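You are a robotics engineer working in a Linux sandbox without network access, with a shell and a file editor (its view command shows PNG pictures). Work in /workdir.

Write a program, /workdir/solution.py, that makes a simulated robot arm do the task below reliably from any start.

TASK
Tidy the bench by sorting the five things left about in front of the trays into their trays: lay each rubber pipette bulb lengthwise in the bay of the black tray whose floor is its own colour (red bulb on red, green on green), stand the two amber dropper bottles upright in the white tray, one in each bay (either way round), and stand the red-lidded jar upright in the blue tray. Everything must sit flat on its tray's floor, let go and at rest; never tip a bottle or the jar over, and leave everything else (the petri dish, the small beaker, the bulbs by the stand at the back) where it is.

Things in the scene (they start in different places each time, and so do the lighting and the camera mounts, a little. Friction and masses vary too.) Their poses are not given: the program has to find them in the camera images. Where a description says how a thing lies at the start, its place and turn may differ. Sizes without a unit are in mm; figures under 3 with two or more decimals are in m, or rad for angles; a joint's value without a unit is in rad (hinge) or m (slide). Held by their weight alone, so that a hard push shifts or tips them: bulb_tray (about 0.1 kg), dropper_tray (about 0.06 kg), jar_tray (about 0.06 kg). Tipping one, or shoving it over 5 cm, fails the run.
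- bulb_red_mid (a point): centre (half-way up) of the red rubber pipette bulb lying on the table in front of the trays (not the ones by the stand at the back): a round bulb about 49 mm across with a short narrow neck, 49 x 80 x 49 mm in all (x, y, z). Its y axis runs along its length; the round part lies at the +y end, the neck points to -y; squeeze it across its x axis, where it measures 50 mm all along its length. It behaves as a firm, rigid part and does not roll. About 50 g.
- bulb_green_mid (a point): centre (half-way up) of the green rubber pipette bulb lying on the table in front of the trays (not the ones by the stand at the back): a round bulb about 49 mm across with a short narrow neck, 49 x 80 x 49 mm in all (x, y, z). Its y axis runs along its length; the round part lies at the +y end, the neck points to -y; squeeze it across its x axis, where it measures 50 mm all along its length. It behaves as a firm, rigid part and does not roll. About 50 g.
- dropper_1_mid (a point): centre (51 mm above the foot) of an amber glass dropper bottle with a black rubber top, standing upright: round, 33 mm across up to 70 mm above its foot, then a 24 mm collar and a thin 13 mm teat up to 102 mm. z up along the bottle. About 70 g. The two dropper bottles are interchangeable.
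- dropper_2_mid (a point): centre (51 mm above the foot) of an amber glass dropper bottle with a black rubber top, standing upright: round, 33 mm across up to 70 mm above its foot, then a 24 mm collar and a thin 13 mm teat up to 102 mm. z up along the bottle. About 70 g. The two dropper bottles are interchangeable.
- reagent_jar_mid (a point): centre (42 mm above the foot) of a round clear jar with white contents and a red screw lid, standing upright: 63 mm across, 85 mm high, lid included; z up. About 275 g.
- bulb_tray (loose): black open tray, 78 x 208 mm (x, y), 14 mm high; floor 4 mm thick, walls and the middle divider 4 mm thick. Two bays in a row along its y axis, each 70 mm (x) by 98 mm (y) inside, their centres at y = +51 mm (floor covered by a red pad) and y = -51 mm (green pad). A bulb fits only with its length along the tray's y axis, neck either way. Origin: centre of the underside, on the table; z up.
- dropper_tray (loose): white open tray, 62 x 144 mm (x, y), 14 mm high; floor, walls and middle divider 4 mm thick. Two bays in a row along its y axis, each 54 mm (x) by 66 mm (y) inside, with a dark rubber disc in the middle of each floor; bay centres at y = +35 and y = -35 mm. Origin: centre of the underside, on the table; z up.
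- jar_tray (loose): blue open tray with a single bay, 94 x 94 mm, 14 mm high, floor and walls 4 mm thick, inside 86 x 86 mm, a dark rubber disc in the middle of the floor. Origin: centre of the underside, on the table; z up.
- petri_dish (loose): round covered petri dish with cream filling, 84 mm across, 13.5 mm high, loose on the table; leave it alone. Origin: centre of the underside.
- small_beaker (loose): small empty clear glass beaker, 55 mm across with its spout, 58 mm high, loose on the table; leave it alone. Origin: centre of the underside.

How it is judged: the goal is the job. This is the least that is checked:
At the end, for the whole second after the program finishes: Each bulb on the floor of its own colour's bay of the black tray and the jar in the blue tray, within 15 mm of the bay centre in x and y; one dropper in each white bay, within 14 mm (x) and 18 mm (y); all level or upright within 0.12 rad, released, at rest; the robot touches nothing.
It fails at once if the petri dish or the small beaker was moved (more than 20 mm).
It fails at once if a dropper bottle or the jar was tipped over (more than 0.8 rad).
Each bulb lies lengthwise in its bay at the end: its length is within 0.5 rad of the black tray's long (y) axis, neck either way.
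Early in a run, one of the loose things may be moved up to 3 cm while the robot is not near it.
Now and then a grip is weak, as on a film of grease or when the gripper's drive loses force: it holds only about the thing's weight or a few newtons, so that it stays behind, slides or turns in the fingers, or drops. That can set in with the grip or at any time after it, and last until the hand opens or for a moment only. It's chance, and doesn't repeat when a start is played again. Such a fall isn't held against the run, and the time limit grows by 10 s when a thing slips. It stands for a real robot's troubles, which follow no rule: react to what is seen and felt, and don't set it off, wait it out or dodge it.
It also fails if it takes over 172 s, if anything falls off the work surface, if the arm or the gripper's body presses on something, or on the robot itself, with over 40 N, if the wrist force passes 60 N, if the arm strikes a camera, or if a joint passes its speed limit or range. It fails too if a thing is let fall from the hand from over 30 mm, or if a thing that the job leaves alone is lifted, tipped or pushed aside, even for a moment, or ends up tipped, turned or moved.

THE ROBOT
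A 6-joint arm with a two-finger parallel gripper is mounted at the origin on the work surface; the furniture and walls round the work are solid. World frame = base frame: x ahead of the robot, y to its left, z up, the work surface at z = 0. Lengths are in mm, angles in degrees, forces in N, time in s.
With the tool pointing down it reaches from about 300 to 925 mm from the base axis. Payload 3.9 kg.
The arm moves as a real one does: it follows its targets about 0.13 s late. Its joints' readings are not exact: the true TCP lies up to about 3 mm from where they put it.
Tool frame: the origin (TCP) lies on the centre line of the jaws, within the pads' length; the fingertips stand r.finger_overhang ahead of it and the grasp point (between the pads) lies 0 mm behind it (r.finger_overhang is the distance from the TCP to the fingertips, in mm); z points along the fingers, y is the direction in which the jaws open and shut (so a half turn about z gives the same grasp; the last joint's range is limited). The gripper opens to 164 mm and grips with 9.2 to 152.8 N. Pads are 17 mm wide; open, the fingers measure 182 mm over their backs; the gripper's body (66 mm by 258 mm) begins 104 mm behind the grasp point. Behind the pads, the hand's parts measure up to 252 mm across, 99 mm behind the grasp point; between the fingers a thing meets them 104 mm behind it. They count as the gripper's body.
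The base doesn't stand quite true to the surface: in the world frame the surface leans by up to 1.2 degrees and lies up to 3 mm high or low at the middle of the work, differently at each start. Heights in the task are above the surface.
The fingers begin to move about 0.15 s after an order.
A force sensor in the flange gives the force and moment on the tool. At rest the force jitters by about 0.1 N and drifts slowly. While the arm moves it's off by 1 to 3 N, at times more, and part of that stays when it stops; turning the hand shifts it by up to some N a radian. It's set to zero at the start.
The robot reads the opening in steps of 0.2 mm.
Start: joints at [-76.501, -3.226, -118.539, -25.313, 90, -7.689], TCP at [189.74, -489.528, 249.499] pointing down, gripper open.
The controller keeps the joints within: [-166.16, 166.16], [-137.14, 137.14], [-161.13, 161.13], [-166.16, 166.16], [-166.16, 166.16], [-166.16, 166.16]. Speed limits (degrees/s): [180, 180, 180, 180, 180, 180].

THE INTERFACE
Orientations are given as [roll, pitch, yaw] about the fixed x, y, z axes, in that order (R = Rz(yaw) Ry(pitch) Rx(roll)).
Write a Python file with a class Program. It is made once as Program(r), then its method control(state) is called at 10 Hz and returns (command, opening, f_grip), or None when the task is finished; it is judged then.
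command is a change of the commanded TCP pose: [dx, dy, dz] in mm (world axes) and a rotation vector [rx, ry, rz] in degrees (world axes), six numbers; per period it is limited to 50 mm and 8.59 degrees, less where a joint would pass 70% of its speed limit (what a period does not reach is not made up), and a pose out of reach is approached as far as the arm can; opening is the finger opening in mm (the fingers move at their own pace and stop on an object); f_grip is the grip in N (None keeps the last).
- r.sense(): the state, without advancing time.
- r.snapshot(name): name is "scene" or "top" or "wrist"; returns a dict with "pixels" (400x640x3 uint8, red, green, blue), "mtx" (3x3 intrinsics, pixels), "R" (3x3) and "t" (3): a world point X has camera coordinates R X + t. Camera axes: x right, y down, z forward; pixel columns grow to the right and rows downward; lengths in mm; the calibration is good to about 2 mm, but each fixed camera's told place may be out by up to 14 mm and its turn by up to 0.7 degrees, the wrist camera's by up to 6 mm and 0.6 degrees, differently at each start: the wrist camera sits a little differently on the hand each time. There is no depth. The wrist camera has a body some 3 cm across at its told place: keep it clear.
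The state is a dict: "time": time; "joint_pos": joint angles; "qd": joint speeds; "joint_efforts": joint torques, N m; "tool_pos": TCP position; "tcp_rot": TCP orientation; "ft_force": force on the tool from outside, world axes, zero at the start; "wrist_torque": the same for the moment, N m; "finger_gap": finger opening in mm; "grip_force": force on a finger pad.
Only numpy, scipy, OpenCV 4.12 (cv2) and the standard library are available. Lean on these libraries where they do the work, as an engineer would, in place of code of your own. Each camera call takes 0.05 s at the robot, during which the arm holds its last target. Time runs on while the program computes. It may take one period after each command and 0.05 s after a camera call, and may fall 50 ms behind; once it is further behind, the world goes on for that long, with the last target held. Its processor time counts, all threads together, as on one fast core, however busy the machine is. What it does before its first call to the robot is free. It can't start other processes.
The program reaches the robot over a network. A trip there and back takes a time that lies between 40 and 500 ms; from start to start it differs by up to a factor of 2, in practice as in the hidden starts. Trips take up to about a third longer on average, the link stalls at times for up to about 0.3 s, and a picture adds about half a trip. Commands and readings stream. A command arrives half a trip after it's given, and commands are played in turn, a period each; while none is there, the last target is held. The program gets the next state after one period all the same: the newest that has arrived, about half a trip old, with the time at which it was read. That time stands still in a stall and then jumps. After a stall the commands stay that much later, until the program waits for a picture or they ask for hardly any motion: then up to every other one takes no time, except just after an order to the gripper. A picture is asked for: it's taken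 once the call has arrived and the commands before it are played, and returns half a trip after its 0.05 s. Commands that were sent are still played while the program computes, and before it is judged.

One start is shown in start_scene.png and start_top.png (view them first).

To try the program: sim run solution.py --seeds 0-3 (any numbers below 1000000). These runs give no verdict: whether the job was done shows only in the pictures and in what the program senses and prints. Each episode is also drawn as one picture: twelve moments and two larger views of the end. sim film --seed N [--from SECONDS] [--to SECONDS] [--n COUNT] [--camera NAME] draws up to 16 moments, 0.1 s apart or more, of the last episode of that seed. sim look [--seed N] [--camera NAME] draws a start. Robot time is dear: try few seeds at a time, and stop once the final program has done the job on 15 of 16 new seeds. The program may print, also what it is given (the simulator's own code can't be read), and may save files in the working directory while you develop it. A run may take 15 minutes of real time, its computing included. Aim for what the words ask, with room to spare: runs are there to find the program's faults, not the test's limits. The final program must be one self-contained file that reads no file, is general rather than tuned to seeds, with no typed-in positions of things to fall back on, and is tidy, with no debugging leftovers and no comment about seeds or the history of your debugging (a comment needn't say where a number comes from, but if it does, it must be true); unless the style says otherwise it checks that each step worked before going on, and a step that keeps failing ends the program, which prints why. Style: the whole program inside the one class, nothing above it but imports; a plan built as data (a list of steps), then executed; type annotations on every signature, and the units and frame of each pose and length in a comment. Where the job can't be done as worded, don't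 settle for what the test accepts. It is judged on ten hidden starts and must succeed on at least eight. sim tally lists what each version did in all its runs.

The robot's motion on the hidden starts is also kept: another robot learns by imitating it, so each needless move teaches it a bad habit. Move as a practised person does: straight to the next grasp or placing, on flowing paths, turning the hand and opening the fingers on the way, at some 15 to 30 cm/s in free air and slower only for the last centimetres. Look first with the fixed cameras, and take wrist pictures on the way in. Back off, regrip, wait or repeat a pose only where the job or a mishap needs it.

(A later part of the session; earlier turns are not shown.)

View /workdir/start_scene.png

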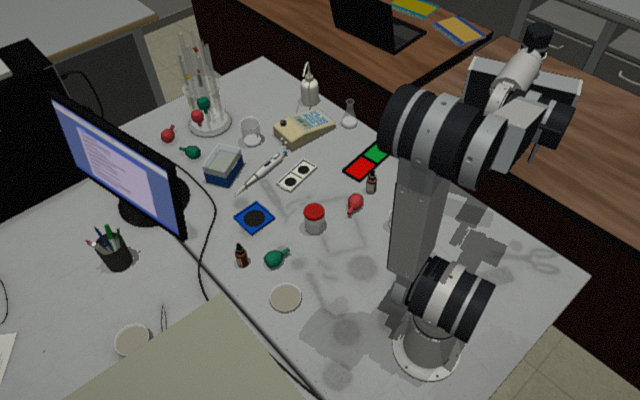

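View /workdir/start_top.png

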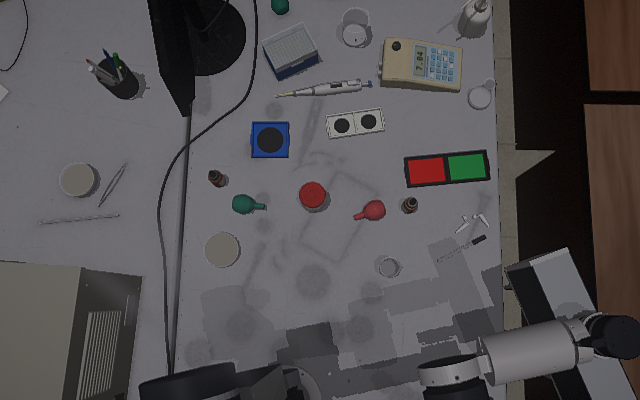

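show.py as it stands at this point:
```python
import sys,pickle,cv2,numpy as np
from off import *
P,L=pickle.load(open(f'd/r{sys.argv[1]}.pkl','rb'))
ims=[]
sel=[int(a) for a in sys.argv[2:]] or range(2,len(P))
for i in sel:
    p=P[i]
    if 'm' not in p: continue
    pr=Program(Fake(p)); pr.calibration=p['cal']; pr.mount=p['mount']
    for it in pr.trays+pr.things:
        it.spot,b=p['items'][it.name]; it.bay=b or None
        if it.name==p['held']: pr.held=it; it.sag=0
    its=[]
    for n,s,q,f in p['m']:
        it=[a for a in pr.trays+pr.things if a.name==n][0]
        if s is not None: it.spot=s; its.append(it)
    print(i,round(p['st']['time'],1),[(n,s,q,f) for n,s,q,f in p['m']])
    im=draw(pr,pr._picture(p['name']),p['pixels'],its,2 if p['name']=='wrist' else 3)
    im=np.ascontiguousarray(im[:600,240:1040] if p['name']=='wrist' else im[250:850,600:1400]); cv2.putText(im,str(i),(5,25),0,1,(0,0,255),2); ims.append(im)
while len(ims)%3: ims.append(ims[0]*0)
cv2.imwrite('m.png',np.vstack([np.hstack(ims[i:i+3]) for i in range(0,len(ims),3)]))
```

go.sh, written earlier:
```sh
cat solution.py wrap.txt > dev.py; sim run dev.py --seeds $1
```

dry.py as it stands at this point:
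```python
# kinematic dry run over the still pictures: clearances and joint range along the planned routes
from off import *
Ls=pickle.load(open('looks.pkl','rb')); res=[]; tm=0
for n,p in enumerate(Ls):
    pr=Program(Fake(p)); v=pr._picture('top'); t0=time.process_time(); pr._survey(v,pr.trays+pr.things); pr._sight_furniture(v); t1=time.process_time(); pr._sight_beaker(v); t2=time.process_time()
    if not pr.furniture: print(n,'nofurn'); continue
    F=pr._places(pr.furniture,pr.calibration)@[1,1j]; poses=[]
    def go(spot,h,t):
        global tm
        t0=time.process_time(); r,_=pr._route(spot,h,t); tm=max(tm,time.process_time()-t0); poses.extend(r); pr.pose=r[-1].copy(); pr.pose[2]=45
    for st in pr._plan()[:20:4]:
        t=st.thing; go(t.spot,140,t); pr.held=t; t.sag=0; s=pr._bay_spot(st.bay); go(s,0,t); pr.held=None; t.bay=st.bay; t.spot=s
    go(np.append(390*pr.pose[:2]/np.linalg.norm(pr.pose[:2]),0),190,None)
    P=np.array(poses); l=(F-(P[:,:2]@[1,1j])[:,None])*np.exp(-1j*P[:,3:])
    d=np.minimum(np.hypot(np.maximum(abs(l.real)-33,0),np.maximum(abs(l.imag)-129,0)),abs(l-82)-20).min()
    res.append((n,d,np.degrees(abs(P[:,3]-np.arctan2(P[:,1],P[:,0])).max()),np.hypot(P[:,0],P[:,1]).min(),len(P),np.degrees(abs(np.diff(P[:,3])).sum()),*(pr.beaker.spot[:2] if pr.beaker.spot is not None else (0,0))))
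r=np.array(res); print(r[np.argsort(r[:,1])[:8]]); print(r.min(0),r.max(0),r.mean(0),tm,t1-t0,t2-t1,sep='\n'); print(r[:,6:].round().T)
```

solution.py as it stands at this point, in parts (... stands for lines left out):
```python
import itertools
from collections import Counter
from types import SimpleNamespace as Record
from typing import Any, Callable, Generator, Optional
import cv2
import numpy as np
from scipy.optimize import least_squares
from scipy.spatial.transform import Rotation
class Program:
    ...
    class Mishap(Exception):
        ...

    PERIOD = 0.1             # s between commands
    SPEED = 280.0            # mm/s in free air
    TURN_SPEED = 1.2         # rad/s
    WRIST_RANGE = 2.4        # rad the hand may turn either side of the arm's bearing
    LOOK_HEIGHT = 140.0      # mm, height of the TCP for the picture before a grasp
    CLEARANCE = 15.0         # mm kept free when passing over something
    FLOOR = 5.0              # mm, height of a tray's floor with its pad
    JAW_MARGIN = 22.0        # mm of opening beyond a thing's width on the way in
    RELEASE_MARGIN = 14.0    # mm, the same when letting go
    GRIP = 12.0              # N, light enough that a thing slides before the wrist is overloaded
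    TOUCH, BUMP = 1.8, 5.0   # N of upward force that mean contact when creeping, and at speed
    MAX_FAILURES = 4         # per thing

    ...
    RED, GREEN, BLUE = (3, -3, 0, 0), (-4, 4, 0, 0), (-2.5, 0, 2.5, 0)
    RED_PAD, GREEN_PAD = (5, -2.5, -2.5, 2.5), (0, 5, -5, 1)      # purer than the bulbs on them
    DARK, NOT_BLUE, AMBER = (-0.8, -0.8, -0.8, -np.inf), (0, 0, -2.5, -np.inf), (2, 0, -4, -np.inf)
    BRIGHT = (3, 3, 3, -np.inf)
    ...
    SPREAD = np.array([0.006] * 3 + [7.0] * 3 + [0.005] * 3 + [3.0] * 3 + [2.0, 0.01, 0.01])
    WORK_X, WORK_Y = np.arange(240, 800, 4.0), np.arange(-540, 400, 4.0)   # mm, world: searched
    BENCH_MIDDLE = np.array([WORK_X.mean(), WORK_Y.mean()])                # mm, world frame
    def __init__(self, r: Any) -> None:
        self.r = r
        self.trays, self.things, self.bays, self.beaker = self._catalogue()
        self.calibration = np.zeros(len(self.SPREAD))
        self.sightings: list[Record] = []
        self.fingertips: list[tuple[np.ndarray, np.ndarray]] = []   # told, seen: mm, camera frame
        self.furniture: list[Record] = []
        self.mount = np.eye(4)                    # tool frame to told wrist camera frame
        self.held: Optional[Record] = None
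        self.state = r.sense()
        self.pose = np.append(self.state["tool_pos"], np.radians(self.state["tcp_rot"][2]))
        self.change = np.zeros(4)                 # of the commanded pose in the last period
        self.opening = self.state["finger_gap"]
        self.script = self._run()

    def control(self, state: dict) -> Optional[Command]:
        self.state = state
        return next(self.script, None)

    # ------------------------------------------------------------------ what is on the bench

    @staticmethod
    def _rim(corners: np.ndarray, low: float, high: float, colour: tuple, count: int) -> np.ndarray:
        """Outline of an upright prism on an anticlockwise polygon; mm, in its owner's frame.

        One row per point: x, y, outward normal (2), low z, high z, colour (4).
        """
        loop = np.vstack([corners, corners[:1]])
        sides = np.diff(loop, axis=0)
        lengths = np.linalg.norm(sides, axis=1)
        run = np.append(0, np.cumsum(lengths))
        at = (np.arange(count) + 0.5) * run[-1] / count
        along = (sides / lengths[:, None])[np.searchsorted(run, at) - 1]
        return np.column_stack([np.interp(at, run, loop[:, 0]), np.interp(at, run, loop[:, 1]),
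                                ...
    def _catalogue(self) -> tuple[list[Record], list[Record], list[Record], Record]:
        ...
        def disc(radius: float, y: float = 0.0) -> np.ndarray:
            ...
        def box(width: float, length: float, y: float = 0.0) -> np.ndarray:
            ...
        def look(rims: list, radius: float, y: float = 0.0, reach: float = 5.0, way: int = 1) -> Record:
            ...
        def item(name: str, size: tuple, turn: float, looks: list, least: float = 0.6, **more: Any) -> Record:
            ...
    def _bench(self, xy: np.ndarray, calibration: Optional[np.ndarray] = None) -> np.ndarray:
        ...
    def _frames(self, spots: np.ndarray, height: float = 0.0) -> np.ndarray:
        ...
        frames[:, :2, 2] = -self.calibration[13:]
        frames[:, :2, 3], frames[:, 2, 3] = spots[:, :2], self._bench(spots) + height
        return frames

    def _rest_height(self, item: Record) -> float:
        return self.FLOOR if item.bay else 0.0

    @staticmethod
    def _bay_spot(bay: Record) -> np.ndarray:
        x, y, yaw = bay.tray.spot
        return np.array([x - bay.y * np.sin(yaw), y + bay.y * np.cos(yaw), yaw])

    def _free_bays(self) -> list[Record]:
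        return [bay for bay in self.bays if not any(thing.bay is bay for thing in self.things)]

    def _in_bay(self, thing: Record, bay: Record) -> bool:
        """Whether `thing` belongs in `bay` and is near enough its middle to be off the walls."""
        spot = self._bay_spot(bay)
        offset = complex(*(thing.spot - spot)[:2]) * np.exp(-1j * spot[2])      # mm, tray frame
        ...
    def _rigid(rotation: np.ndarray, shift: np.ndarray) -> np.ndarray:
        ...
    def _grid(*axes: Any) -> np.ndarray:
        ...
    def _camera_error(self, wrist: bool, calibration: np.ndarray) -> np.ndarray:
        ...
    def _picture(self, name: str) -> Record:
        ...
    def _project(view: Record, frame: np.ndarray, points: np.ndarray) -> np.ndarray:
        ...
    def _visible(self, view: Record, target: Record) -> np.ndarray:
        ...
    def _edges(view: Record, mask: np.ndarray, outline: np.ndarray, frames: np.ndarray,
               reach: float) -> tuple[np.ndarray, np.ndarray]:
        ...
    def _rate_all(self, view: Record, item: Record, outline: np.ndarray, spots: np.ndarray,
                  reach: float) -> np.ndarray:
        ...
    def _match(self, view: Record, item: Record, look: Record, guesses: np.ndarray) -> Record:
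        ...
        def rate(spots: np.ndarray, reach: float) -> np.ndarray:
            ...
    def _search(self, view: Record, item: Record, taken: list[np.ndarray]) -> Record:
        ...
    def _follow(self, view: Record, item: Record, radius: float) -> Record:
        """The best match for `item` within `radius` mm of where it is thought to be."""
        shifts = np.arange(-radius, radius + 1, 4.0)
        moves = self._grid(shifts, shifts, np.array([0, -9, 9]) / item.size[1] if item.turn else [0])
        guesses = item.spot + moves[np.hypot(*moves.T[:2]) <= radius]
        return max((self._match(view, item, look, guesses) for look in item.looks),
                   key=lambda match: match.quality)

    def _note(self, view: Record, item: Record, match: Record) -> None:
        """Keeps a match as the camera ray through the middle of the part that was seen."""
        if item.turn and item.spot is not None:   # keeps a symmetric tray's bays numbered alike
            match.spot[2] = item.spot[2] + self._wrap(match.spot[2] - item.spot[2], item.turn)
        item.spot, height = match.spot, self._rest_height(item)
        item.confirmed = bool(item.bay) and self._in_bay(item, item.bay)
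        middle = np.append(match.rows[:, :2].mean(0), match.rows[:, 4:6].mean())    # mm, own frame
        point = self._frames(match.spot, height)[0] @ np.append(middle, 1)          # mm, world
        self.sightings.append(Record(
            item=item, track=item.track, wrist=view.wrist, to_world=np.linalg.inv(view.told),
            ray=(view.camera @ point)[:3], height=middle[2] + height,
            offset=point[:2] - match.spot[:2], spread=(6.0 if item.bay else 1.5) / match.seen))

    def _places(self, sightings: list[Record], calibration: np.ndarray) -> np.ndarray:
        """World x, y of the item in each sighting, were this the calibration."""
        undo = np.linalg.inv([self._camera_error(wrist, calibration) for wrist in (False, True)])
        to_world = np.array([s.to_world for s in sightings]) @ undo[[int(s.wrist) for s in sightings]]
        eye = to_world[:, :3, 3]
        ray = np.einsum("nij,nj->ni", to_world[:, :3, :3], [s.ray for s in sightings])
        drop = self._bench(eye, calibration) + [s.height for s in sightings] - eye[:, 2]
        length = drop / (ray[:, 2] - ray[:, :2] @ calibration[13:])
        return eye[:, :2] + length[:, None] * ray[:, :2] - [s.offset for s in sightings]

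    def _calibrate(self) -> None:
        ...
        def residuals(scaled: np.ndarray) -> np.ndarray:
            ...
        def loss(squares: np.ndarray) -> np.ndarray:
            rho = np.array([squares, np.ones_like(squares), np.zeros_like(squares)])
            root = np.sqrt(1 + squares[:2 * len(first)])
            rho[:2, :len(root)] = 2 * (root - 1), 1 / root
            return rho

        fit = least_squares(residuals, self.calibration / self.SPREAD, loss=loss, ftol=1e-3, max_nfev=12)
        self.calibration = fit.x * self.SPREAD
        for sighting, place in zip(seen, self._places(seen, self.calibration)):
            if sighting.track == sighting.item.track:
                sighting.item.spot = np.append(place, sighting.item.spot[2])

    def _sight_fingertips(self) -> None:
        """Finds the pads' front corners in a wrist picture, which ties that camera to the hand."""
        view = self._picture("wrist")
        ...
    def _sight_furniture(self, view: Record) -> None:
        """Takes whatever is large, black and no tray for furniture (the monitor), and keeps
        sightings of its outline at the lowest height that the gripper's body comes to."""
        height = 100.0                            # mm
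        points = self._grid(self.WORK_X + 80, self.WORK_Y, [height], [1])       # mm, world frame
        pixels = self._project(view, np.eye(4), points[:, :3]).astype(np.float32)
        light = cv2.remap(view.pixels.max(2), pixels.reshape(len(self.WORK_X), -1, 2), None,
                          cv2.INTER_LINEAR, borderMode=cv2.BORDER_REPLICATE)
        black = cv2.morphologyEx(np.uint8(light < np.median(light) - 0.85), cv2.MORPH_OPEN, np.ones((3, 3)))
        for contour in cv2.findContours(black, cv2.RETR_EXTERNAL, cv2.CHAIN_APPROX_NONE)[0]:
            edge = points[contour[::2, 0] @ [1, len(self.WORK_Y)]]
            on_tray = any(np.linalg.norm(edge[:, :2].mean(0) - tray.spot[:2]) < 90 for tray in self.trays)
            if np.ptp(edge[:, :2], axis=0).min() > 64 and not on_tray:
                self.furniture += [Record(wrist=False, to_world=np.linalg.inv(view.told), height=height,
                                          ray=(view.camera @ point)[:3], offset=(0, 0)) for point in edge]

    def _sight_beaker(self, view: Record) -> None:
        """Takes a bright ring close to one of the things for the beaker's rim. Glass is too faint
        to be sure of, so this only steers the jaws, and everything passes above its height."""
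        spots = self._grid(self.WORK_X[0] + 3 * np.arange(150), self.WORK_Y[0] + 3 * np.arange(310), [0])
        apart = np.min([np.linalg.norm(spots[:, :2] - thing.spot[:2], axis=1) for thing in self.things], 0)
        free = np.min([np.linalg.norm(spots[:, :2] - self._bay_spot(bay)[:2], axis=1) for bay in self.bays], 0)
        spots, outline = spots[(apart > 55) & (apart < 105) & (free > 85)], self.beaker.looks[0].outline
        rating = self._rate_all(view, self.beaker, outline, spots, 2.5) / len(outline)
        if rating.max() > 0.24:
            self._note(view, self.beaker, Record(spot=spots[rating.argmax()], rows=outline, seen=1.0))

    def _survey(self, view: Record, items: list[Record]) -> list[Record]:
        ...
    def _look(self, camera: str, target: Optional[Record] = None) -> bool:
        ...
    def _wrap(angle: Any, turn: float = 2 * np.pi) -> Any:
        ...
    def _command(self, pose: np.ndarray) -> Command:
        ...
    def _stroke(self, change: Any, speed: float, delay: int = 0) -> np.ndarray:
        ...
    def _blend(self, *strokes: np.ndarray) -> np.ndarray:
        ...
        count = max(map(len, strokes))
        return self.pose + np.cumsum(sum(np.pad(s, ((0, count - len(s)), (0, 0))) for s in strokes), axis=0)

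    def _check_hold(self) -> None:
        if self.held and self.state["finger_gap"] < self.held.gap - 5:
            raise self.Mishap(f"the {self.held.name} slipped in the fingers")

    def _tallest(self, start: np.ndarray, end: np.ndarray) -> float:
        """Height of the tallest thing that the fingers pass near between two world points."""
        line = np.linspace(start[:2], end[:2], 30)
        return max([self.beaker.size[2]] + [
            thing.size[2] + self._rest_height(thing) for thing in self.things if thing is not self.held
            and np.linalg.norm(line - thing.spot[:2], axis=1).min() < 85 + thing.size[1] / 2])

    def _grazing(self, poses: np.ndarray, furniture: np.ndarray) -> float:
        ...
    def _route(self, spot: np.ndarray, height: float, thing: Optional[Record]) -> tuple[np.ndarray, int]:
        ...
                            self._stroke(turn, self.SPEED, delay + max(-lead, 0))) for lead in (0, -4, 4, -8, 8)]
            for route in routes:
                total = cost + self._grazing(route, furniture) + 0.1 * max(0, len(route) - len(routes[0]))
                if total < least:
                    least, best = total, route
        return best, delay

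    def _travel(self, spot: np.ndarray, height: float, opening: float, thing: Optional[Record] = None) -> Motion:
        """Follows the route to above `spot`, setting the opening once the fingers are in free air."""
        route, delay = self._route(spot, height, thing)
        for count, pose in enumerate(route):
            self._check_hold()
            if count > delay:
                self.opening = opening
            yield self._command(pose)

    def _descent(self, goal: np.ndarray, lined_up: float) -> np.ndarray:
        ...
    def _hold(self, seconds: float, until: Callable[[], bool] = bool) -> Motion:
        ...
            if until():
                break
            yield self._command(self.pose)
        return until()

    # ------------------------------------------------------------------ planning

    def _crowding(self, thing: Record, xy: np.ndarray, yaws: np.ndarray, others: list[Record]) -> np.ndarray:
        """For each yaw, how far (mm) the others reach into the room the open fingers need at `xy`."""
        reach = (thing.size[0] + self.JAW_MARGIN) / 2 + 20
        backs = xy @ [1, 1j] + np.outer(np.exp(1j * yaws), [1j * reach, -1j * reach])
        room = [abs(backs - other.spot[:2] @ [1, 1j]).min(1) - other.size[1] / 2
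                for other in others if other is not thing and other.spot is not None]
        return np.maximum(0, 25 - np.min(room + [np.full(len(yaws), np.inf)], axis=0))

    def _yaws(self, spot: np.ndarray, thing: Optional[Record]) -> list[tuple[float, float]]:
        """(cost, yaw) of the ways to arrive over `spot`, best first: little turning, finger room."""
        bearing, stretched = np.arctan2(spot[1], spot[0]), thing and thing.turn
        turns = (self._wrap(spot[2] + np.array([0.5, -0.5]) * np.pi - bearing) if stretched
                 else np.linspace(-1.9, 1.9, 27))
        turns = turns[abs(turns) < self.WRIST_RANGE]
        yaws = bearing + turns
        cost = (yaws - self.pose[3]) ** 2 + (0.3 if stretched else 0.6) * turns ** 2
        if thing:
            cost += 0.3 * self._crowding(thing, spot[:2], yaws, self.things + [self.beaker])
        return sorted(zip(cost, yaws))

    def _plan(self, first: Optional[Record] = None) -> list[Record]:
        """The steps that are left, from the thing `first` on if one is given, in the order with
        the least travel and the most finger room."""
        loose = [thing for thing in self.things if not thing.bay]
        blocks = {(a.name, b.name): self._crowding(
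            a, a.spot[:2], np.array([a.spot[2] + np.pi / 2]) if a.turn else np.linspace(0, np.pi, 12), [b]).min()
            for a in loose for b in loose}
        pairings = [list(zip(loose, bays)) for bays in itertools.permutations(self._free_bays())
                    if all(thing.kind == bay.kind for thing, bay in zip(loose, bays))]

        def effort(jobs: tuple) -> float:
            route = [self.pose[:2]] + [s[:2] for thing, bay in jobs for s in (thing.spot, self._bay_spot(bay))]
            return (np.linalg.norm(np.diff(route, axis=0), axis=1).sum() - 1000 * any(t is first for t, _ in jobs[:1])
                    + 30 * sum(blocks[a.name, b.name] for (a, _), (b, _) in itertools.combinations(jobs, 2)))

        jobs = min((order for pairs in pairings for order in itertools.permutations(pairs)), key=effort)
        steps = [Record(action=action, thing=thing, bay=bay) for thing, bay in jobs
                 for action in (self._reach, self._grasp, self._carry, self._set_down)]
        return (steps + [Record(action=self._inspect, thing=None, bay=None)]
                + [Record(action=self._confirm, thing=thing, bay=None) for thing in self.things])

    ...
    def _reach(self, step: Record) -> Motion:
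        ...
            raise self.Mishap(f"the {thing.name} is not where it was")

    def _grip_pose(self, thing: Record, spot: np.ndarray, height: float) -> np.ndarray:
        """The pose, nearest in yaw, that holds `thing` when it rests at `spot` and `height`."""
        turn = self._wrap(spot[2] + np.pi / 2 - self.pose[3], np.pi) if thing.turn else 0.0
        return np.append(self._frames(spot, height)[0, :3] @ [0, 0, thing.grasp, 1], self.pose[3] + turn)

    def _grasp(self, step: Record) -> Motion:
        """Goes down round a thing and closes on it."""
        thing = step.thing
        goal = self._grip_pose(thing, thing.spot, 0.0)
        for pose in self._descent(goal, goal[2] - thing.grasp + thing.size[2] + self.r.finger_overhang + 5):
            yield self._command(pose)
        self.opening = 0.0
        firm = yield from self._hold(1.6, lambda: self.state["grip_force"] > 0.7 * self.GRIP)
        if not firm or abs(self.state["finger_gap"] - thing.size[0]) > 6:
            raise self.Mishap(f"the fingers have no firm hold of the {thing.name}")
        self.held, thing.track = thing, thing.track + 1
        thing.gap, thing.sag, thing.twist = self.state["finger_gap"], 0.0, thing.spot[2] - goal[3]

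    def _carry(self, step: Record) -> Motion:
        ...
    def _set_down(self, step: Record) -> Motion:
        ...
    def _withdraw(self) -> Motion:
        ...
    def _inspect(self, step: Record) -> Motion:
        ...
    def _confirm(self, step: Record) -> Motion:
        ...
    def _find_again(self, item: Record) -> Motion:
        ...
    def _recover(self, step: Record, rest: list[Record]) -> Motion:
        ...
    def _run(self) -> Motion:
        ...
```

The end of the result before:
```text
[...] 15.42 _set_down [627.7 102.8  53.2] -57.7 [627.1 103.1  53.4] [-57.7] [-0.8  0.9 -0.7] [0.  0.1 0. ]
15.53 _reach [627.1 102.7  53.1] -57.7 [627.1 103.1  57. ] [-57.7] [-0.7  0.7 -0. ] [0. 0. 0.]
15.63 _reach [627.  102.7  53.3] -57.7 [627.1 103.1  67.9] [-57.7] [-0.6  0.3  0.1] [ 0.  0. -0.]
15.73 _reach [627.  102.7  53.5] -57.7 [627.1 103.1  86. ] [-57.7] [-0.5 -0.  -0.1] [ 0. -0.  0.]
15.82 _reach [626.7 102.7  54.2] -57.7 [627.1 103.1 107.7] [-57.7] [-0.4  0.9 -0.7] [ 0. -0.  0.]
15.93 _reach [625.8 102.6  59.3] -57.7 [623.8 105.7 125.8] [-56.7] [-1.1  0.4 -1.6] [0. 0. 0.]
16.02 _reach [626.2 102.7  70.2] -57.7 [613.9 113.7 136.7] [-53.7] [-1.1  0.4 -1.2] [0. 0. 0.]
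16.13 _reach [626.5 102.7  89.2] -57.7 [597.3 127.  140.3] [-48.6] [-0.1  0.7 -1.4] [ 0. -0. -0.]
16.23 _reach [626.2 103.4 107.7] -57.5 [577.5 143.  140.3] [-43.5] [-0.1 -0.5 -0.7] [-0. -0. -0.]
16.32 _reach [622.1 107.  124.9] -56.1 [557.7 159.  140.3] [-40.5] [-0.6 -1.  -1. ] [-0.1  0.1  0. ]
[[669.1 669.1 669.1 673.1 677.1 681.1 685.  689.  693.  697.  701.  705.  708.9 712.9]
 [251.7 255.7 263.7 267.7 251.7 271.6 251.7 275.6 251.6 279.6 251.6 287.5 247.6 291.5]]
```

```bash
cd /workdir; python3 - <<'E'
s=open('solution.py').read()
def rep(a,b):
    global s
    assert a in s,a
    s=s.replace(a,b)
def cut(a,b,new):
    global s
    i=s.index(a); j=s.index(b,i); s=s[:i]+new+s[j:]
rep("    FLOOR = 5.0","    FURNITURE_MARGIN = 55.0  # mm from its outline; a monitor leans out over half of that\n    FLOOR = 5.0")
cut("    def _tallest(","    def _travel(",'''    def _tallest(self, line: np.ndarray) -> float:
        """Height of the tallest thing that the fingers come near at any of these world x, y."""
        return max([self.beaker.size[2]] + [
            thing.size[2] + self._rest_height(thing) for thing in self.things if thing is not self.held
            and np.linalg.norm(line - thing.spot[:2], axis=-1).min() < 85 + thing.size[1] / 2])

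    def _grazing(self, poses: np.ndarray) -> float:
        """Cost of how near these poses bring the gripper's body and wrist camera to furniture."""
        offsets = self.furniture.places @ [1, 1j] - (poses[:, :2] @ [1, 1j])[:, None]
        local = offsets * np.exp(-1j * poses[:, 3:])                            # mm, hand axes
        body = np.hypot(np.maximum(abs(local.real) - 33, 0), np.maximum(abs(local.imag) - 129, 0))
        room = np.minimum(body, abs(local - 82) - 20).min(1, initial=self.FURNITURE_MARGIN)
        return np.sum((self.FURNITURE_MARGIN - np.array([room.min(), room[-1]])) ** 3) / 1000

    def _sweep(self, xy: np.ndarray, yaw: float, height: float, bow: float,
               lead: Optional[int]) -> tuple[np.ndarray, int]:
        """Poses that rise clear of what stands around and go across to `height` or more above
        world `xy`, and the period in which they start across. They curve `bow` mm towards the
        base, and the hand turns `lead` periods ahead of the move, or evenly along it if None."""
        start, tips = self.pose, self.r.finger_overhang
        inward = -bow * (start[:2] + xy) / np.linalg.norm(start[:2] + xy)
        line = np.linspace(start[:2], xy, 30) + np.outer(np.hanning(30), inward)
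        below = self.held.grasp + self.held.sag if self.held else tips          # mm under the TCP
        left_behind = self.held.size[2] + tips if self.held else 0.0            # should the grip fail
        free = max(self._tallest(start[:2]) + below, left_behind) + self._bench(start)
        climb = max(height, self._tallest(line) + below + self.CLEARANCE) + self._bench(xy) - start[2]
        rise = self._stroke([0, 0, max(climb, 0), 0], self.SPEED)
        delay = int(np.sum(start[2] + np.cumsum(rise[:-2, 2]) < free))
        shift, turn = np.array([*(xy - start[:2]), min(climb, 0), 0]), np.array([0, 0, 0, yaw - start[3]])
        distance = np.linalg.norm(shift) + 1
        speed = self.SPEED * distance / (distance + 2 * bow)
        if lead is None:
            across = [self._stroke(shift + turn, speed, delay)]
        else:
            across = [self._stroke(shift, speed, delay + max(lead, 0)),
                      self._stroke(turn, speed, delay + max(-lead, 0))]
        curve = np.pad(np.diff(np.hanning(len(across[0]) - delay + 1)), (delay, 0))
        return self._blend(rise, *across, np.outer(curve, [*inward, 0, 0])), delay

    def _route(self, spot: np.ndarray, height: float, thing: Optional[Record]) -> tuple[np.ndarray, int]:
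        """The plainest sweep to above `spot` that suits `thing` there and spares the furniture."""
        least, best = np.inf, None
        for cost, yaw in self._yaws(spot, thing):
            for extra, bow, lead in ((0, 0, None), (0.5, 0, 0), (1, 0, -4), (1, 0, 4), (1, 35, None),
                                     (2, 70, None), (2.5, 50, -4), (2.5, 50, 4)):
                if cost + extra < least:
                    sweep = self._sweep(spot[:2], yaw, height, bow, lead)
                    total = cost + extra + self._grazing(sweep[0])
                    if total < least:
                        least, best = total, sweep
        return best

''')
cut("    def _yaws(","    def _plan(",'''    def _askew(self, thing: Record) -> list[tuple[float, float]]:
        """(cost, rad) of holding the jaws off a bulb's axis, to spare the furniture. Closing jaws
        turn a loose bulb square to them; a held one has only the play of its bay."""
        limit = 0.12 if thing is self.held else 0.3
        return [(4 * share ** 2, share * limit) for share in (0, -0.5, 0.5, -1, 1)]

    def _yaws(self, spot: np.ndarray, thing: Optional[Record]) -> list[tuple[float, float]]:
        """(cost, yaw) of the ways to arrive over `spot`, best first: little turning, finger room."""
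        bearing = np.arctan2(spot[1], spot[0])
        if thing and thing.turn:
            cost, turns = np.array([(cost, self._wrap(spot[2] + side + angle - bearing))
                                    for cost, angle in self._askew(thing) for side in (np.pi / 2, -np.pi / 2)]).T
        else:
            turns = np.linspace(-1.9, 1.9, 21)
            cost = 0.3 * turns ** 2
        yaws = bearing + turns
        cost += (yaws - self.pose[3]) ** 2 + 0.3 * turns ** 2
        if thing:
            cost += 0.3 * self._crowding(thing, spot[:2], yaws, self._obstacles(thing))
        return sorted(zip(cost[abs(turns) < self.WRIST_RANGE], yaws[abs(turns) < self.WRIST_RANGE]))

''')
cut("    def _crowding(","    def _askew(",'''    def _crowding(self, thing: Record, xy: np.ndarray, yaws: np.ndarray, circles: list) -> np.ndarray:
        """For each yaw, how far (mm) the circles (world x, y, radius) reach into the room that the
        fingers need when open round `thing` at `xy`."""
        circles, reach = np.reshape(circles, (-1, 3)), (thing.size[0] + self.JAW_MARGIN) / 2 + 15
        backs = xy @ [1, 1j] + np.outer(np.exp(1j * yaws), [1j * reach, -1j * reach])
        room = abs(backs[..., None] - circles @ [1, 1j, 0]) - circles[:, 2]
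        return 25 - room.min((1, 2), initial=25)

''')
rep("            cost += 0.3 * self._crowding(thing, spot[:2], yaws, self._obstacles(thing))",'''            circles = ([(*t.spot[:2], t.size[1] / 2) for t in self.things if t is not thing]
                       + [(*xy, self.beaker.size[0] / 2) for xy in self.glass.places])
            cost += 0.3 * self._crowding(thing, spot[:2], yaws, circles)''')
cut("        blocks = {","        pairings",'''        blocks = {(a.name, b.name): self._crowding(
            a, a.spot[:2], np.array([a.spot[2] + np.pi / 2]) if a.turn else np.linspace(0, np.pi, 12),
            [(*b.spot[:2], b.size[1] / 2)]).min() for a in loose for b in loose}
''')
cut('''        """The pose, nearest in yaw''',"    def _grasp(",'''        """The pose, nearest in yaw, that holds `thing` when it rests at `spot` and `height`."""
        pose = np.append(self._frames(spot, height)[0, :3] @ [0, 0, thing.grasp, 1], self.pose[3])
        if thing.turn:
            pose[3] += self._wrap(spot[2] + np.pi / 2 - pose[3], np.pi)
            pose[3] += min((cost + self._grazing(pose + [[0, 0, 0, angle]]), angle)
                           for cost, angle in self._askew(thing))[1]
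        return pose

''')
rep('''        thing.gap, thing.sag, thing.twist = self.state["finger_gap"], 0.0, thing.spot[2] - goal[3]''','''        thing.gap, thing.sag = self.state["finger_gap"], 0.0      # mm; sag: how far it may have slid
        thing.twist = np.copysign(np.pi / 2, self._wrap(thing.spot[2] - goal[3]))       # from the hand's yaw''')
rep("        self.furniture: list[Record] = []\n","        self.furniture, self.glass = (Record(sightings=[], places=np.zeros((0, 2))) for _ in range(2))\n")
rep('''                self.furniture += [Record(wrist=False, to_world=np.linalg.inv(view.told), height=height,
                                          ray=(view.camera @ point)[:3], offset=(0, 0)) for point in edge]''','''                self.furniture.sightings += [self._sighting(view, point, height) for point in edge]''')
rep('''        if rating.max() > 0.24:
            self._note(view, self.beaker, Record(spot=spots[rating.argmax()], rows=outline, seen=1.0))''','''        top = self.beaker.size[2]
        self.glass.sightings = [self._sighting(view, np.array([x, y, top, 1]), top) for x, y, _ in spots[rating > 0.24]]''')
rep("Takes a bright ring close to one of the things for the beaker's rim. Glass is too faint\n        to be sure of, so this","Takes any bright ring close to a thing for the beaker's rim. Glass is too faint to be\n        sure of, so this")
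cut("        self.sightings.append(Record(\n","    def _places(",'''        self.sightings.append(self._sighting(view, point, middle[2] + height, point[:2] - match.spot[:2], item=item,
                                             track=item.track, spread=(6.0 if item.bay else 1.5) / match.seen))

''')
rep("    def _note(",'''    @staticmethod
    def _sighting(view: Record, point: np.ndarray, height: float, offset: Any = (0, 0), **more: Any) -> Record:
        """The camera ray to a world point at a known height, `offset` (world x, y) from an origin."""
        return Record(wrist=view.wrist, to_world=np.linalg.inv(view.told), ray=(view.camera @ point)[:3],
                      height=height, offset=offset, **more)

    def _note(''')
rep('''                sighting.item.spot = np.append(place, sighting.item.spot[2])
''','''                sighting.item.spot = np.append(place, sighting.item.spot[2])
        for obstacle in (self.furniture, self.glass):
            if obstacle.sightings:
                obstacle.places = self._places(obstacle.sightings, self.calibration)
''')
open('solution.py','w').write(s)
s=open('wrap.txt').read()
s=s.replace("len(s.furniture)","len(s.furniture.places), len(s.glass.places)").replace("s.furniture and s._places(s.furniture, s.calibration)","s.furniture.places").replace("len(s.log) % 10 == 0 or fr == '_reach'","len(s.log) % 5 == 0")
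open('wrap.txt','w').write(s)
s=open('dry.py').read()
s=s.replace("    if not pr.furniture: print(n,'nofurn'); continue\n    F=pr._places(pr.furniture,pr.calibration)@[1,1j]; poses=[]","    pr._calibrate(); F=pr.furniture.places@[1,1j]; poses=[]; tip=F[np.argmin(F.real)]; F=tip+11-28j+np.linspace(0,1,30)*(200+48j)").replace("*(pr.beaker.spot[:2] if pr.beaker.spot is not None else (0,0))","len(pr.glass.places),np.linalg.norm(np.diff(P[:,:2],axis=0),axis=1).max()").replace("; print(r[:,6:].round().T)","")
open('dry.py','w').write(s)
E
OMP_NUM_THREADS=1 python3 dry.py
```

```text
[[ 44.     5.56 104.65 390.   185.   290.58   0.    28.  ]
 [ 33.    11.76  49.41 390.   201.   444.62   4.    27.61]
 [ 48.    12.48  77.9  390.   185.   164.48   4.    27.81]
 [ 39.    23.39 109.58 390.   203.   540.41   1.    27.2 ]
 [ 21.    23.39 112.59 390.   188.   343.77   0.    27.59]
 [ 37.    25.48  92.92 390.   208.   356.8    1.    27.92]
 [ 17.    25.76 122.05 390.   165.   341.25   0.    27.61]
 [ 50.    25.8   98.28 390.   179.   353.61   1.    27.7 ]]
[  0.     5.56  49.41 316.98 158.   164.48   0.    26.82]
[ 59.   130.24 133.78 390.   212.   540.41   8.    28.  ]
[ 29.5   41.95 100.27 387.6  186.87 352.3    1.37  27.71]
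0.05115078900000114
0.4363786050000016
0.03279695399999838
```

```bash
cd /workdir; cat >> dry.py <<'E'
E
python3 - <<'E'
s=open('/workdir/dry.py').read()
s=s.replace("    res.append(","""    if d<24:
        A=np.full((500,500,3),255,np.uint8); px=lambda q:(int(420-q.imag),int(850-q.real))
        for q in P[::2]: cv2.polylines(A,[np.array([px(complex(*q[:2])+np.exp(1j*q[3])*c) for c in (33+129j,33-129j,-33-129j,-33+129j)])],True,(190,190,190))
        cv2.polylines(A,[np.array([px(complex(*q[:2])) for q in P])],False,(255,0,0))
        k=np.hypot(np.maximum(abs(l.real)-33,0),np.maximum(abs(l.imag)-129,0)).min(1).argmin(); q=P[k]
        cv2.polylines(A,[np.array([px(complex(*q[:2])+np.exp(1j*q[3])*c) for c in (33+129j,33-129j,-33-129j,-33+129j)])],True,(0,0,255)); cv2.circle(A,px(complex(*q[:2])),4,(0,0,255))
        for q in F: cv2.circle(A,px(q),2,(0,0,0),-1)
        for q in pr.furniture.places@[1,1j]: cv2.circle(A,px(q),1,(0,160,0),-1)
        ims.append(A)
    res.append(""").replace("res=[];","res=[]; ims=[];")+"cv2.imwrite('m.png',np.hstack(ims[:4]))\n"
open('/workdir/dry.py','w').write(s)
E
python3 dry.py >/dev/null
```

View /workdir/m.png

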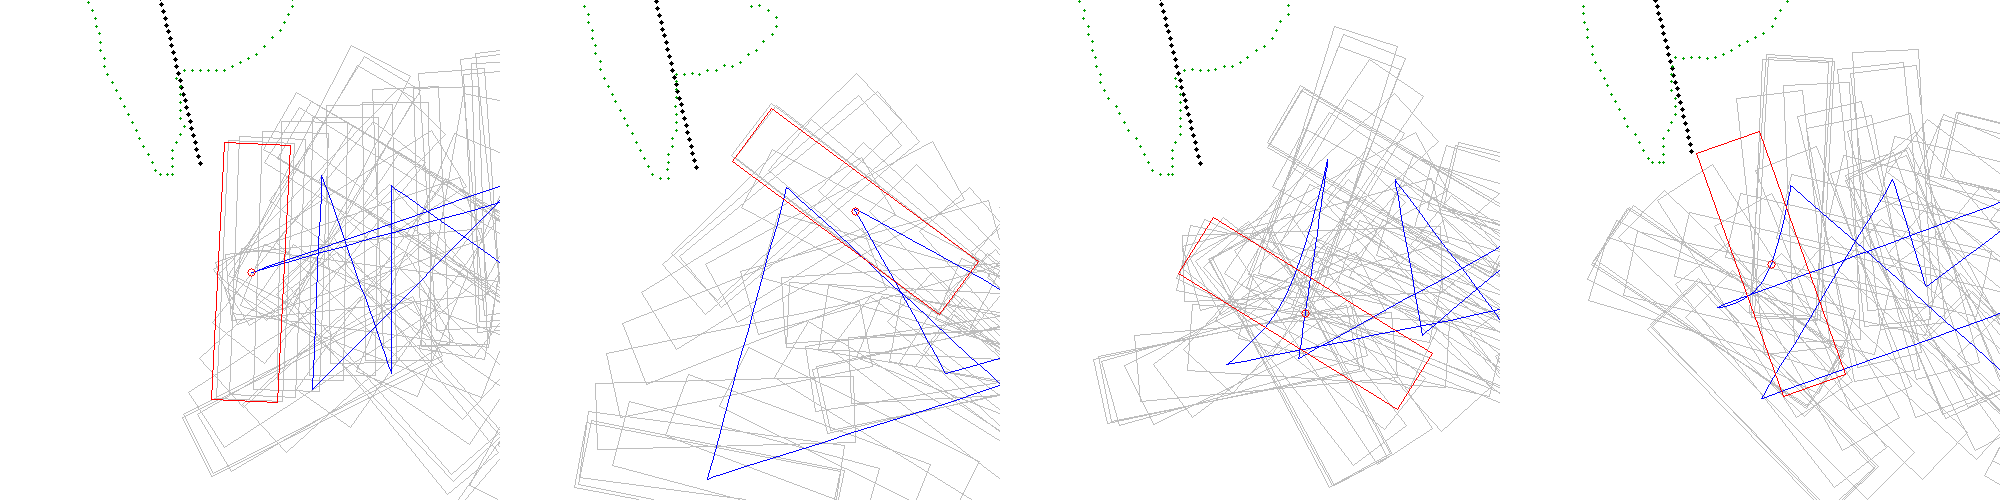

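```bash
cd /workdir; python3 - <<'E'
s=open('solution.py').read()
def rep(a,b):
    global s
    assert a in s,a
    s=s.replace(a,b)
rep("    FURNITURE_MARGIN = 55.0  # mm from its outline; a monitor leans out over half of that\n","    FURNITURE_LEAN = 28.0    # mm that its top may lean sideways over the work, beyond its outline\n    FURNITURE_MARGIN = 38.0  # mm kept from that where there is a choice\n")
rep('''        offsets = self.furniture.places @ [1, 1j] - (poses[:, :2] @ [1, 1j])[:, None]
''','''        outline = self.furniture.places @ [1, 1j]                               # mm, world x + iy
        leaning = outline + 1j * self.FURNITURE_LEAN * np.sign(self.BENCH_MIDDLE[1] - outline.imag)
        offsets = np.append(outline, leaning) - (poses[:, :2] @ [1, 1j])[:, None]
''')
rep("** 3) / 1000","** 3) / 300")
open('solution.py','w').write(s)
E
sed -i 's/if d<24/if d<27/' dry.py; OMP_NUM_THREADS=1 python3 dry.py;  bash go.sh 7
```

View /workdir/m.png

```text
[[ 21.    23.39 112.59 390.   185.   300.23   0.    27.59]
 [ 41.    25.55 112.88 390.   178.   491.29   1.    27.22]
 [  9.    27.29 119.95 390.   200.   419.07   4.    27.73]
 [ 44.    27.63 104.65 390.   183.   290.58   0.    28.  ]
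 [ 48.    28.33  87.09 390.   185.   157.56   4.    27.81]
 [ 33.    28.96  54.43 390.   202.   422.84   4.    27.61]
 [ 42.    35.36  80.17 390.   192.   375.83   1.    27.95]
 [  2.    35.71  86.   390.   176.   357.14   1.    26.92]]
[  0.    23.39  49.52 316.98 158.   157.56   0.    26.81]
[ 59.   122.67 135.76 390.   212.   566.26   8.    28.  ]
[ 29.5   47.03 101.77 387.6  186.82 346.04   1.37  27.71]
0.058766887999999184
0.377098814
0.028844671999998184
seed 7: ran (43.55 s, 0.53 s of it while the program computed)
  peaks (forces smoothed over 0.04 s; joint_speed as a share of its limit): {'wrist_N': 22.78, 'joint_speed': 0.37}
  printed:
    tag 53762
    Done: all five things have been seen in their bays.
    touch [6.6, 1.9, -4.1, -4.1, 1.2] pics 13 tips 2 furn 88 3 bench [ 0.8  0.2 -0. ]
    dropper 2 [-2.5 -0.5] 0.97 red bulb [-0.3  2.7] 0.77 green bulb [10.2 -1. ] 0.69 dropper 1 [-2.3  0.2] 0.96 jar [1.7 1.9] 1.0
seed 7 drawn, picture: /workdir/pics/film_20_7.png
1 run
```

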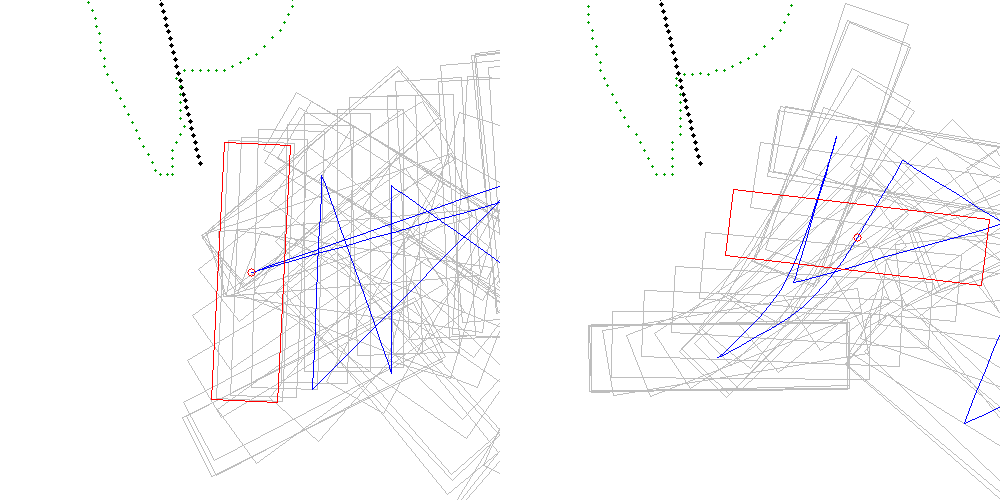

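```bash
cd /workdir; python3 show.py 53762 8 9 10 11 12
```

View /workdir/m.png

```text
8 26.3 [('red bulb', array([ 508.3 , -124.4 ,    5.49]), 0.97, 1.0), ('jar', array([434.16, -56.53,   0.  ]), 0.99, 0.8)]
9 30.2 [('blue tray', array([ 586.45, -414.27,    1.35]), 0.98, 0.54)]
10 35.0 [('black tray', array([ 670.57, -151.22,    0.  ]), 0.99, 0.46), ('red bulb', array([ 508.02, -126.43,    5.5 ]), 0.96, 1.0), ('green bulb', array([ 670.36, -202.79,   -3.15]), 0.55, 1.0)]
11 38.3 [('black tray', array([ 670.58, -150.34,   -0.  ]), 0.96, 0.2)]
12 42.1 [('black tray', array([ 670.34, -144.66,    0.  ]), 0.86, 0.55), ('white tray', array([627.66,  65.31,   3.17]), 0.86, 0.23), ('blue tray', array([ 589.87, -411.77,    1.35]), 0.99, 0.41), ('red bulb', array([670.29, -96.57,   0.09]), 0.77, 1.0), ('green bulb', array([ 680.75, -202.27,   -3.36]), 0.69, 1.0), ('dropper 1', array([625.98, 102.89,   0.21]), 0.96, 1.0), ('dropper 2', array([627.53,  32.22,   0.86]), 0.97, 1.0), ('jar', array([ 588.36, -412.79,    0.74]), 1.0, 1.0)]
```

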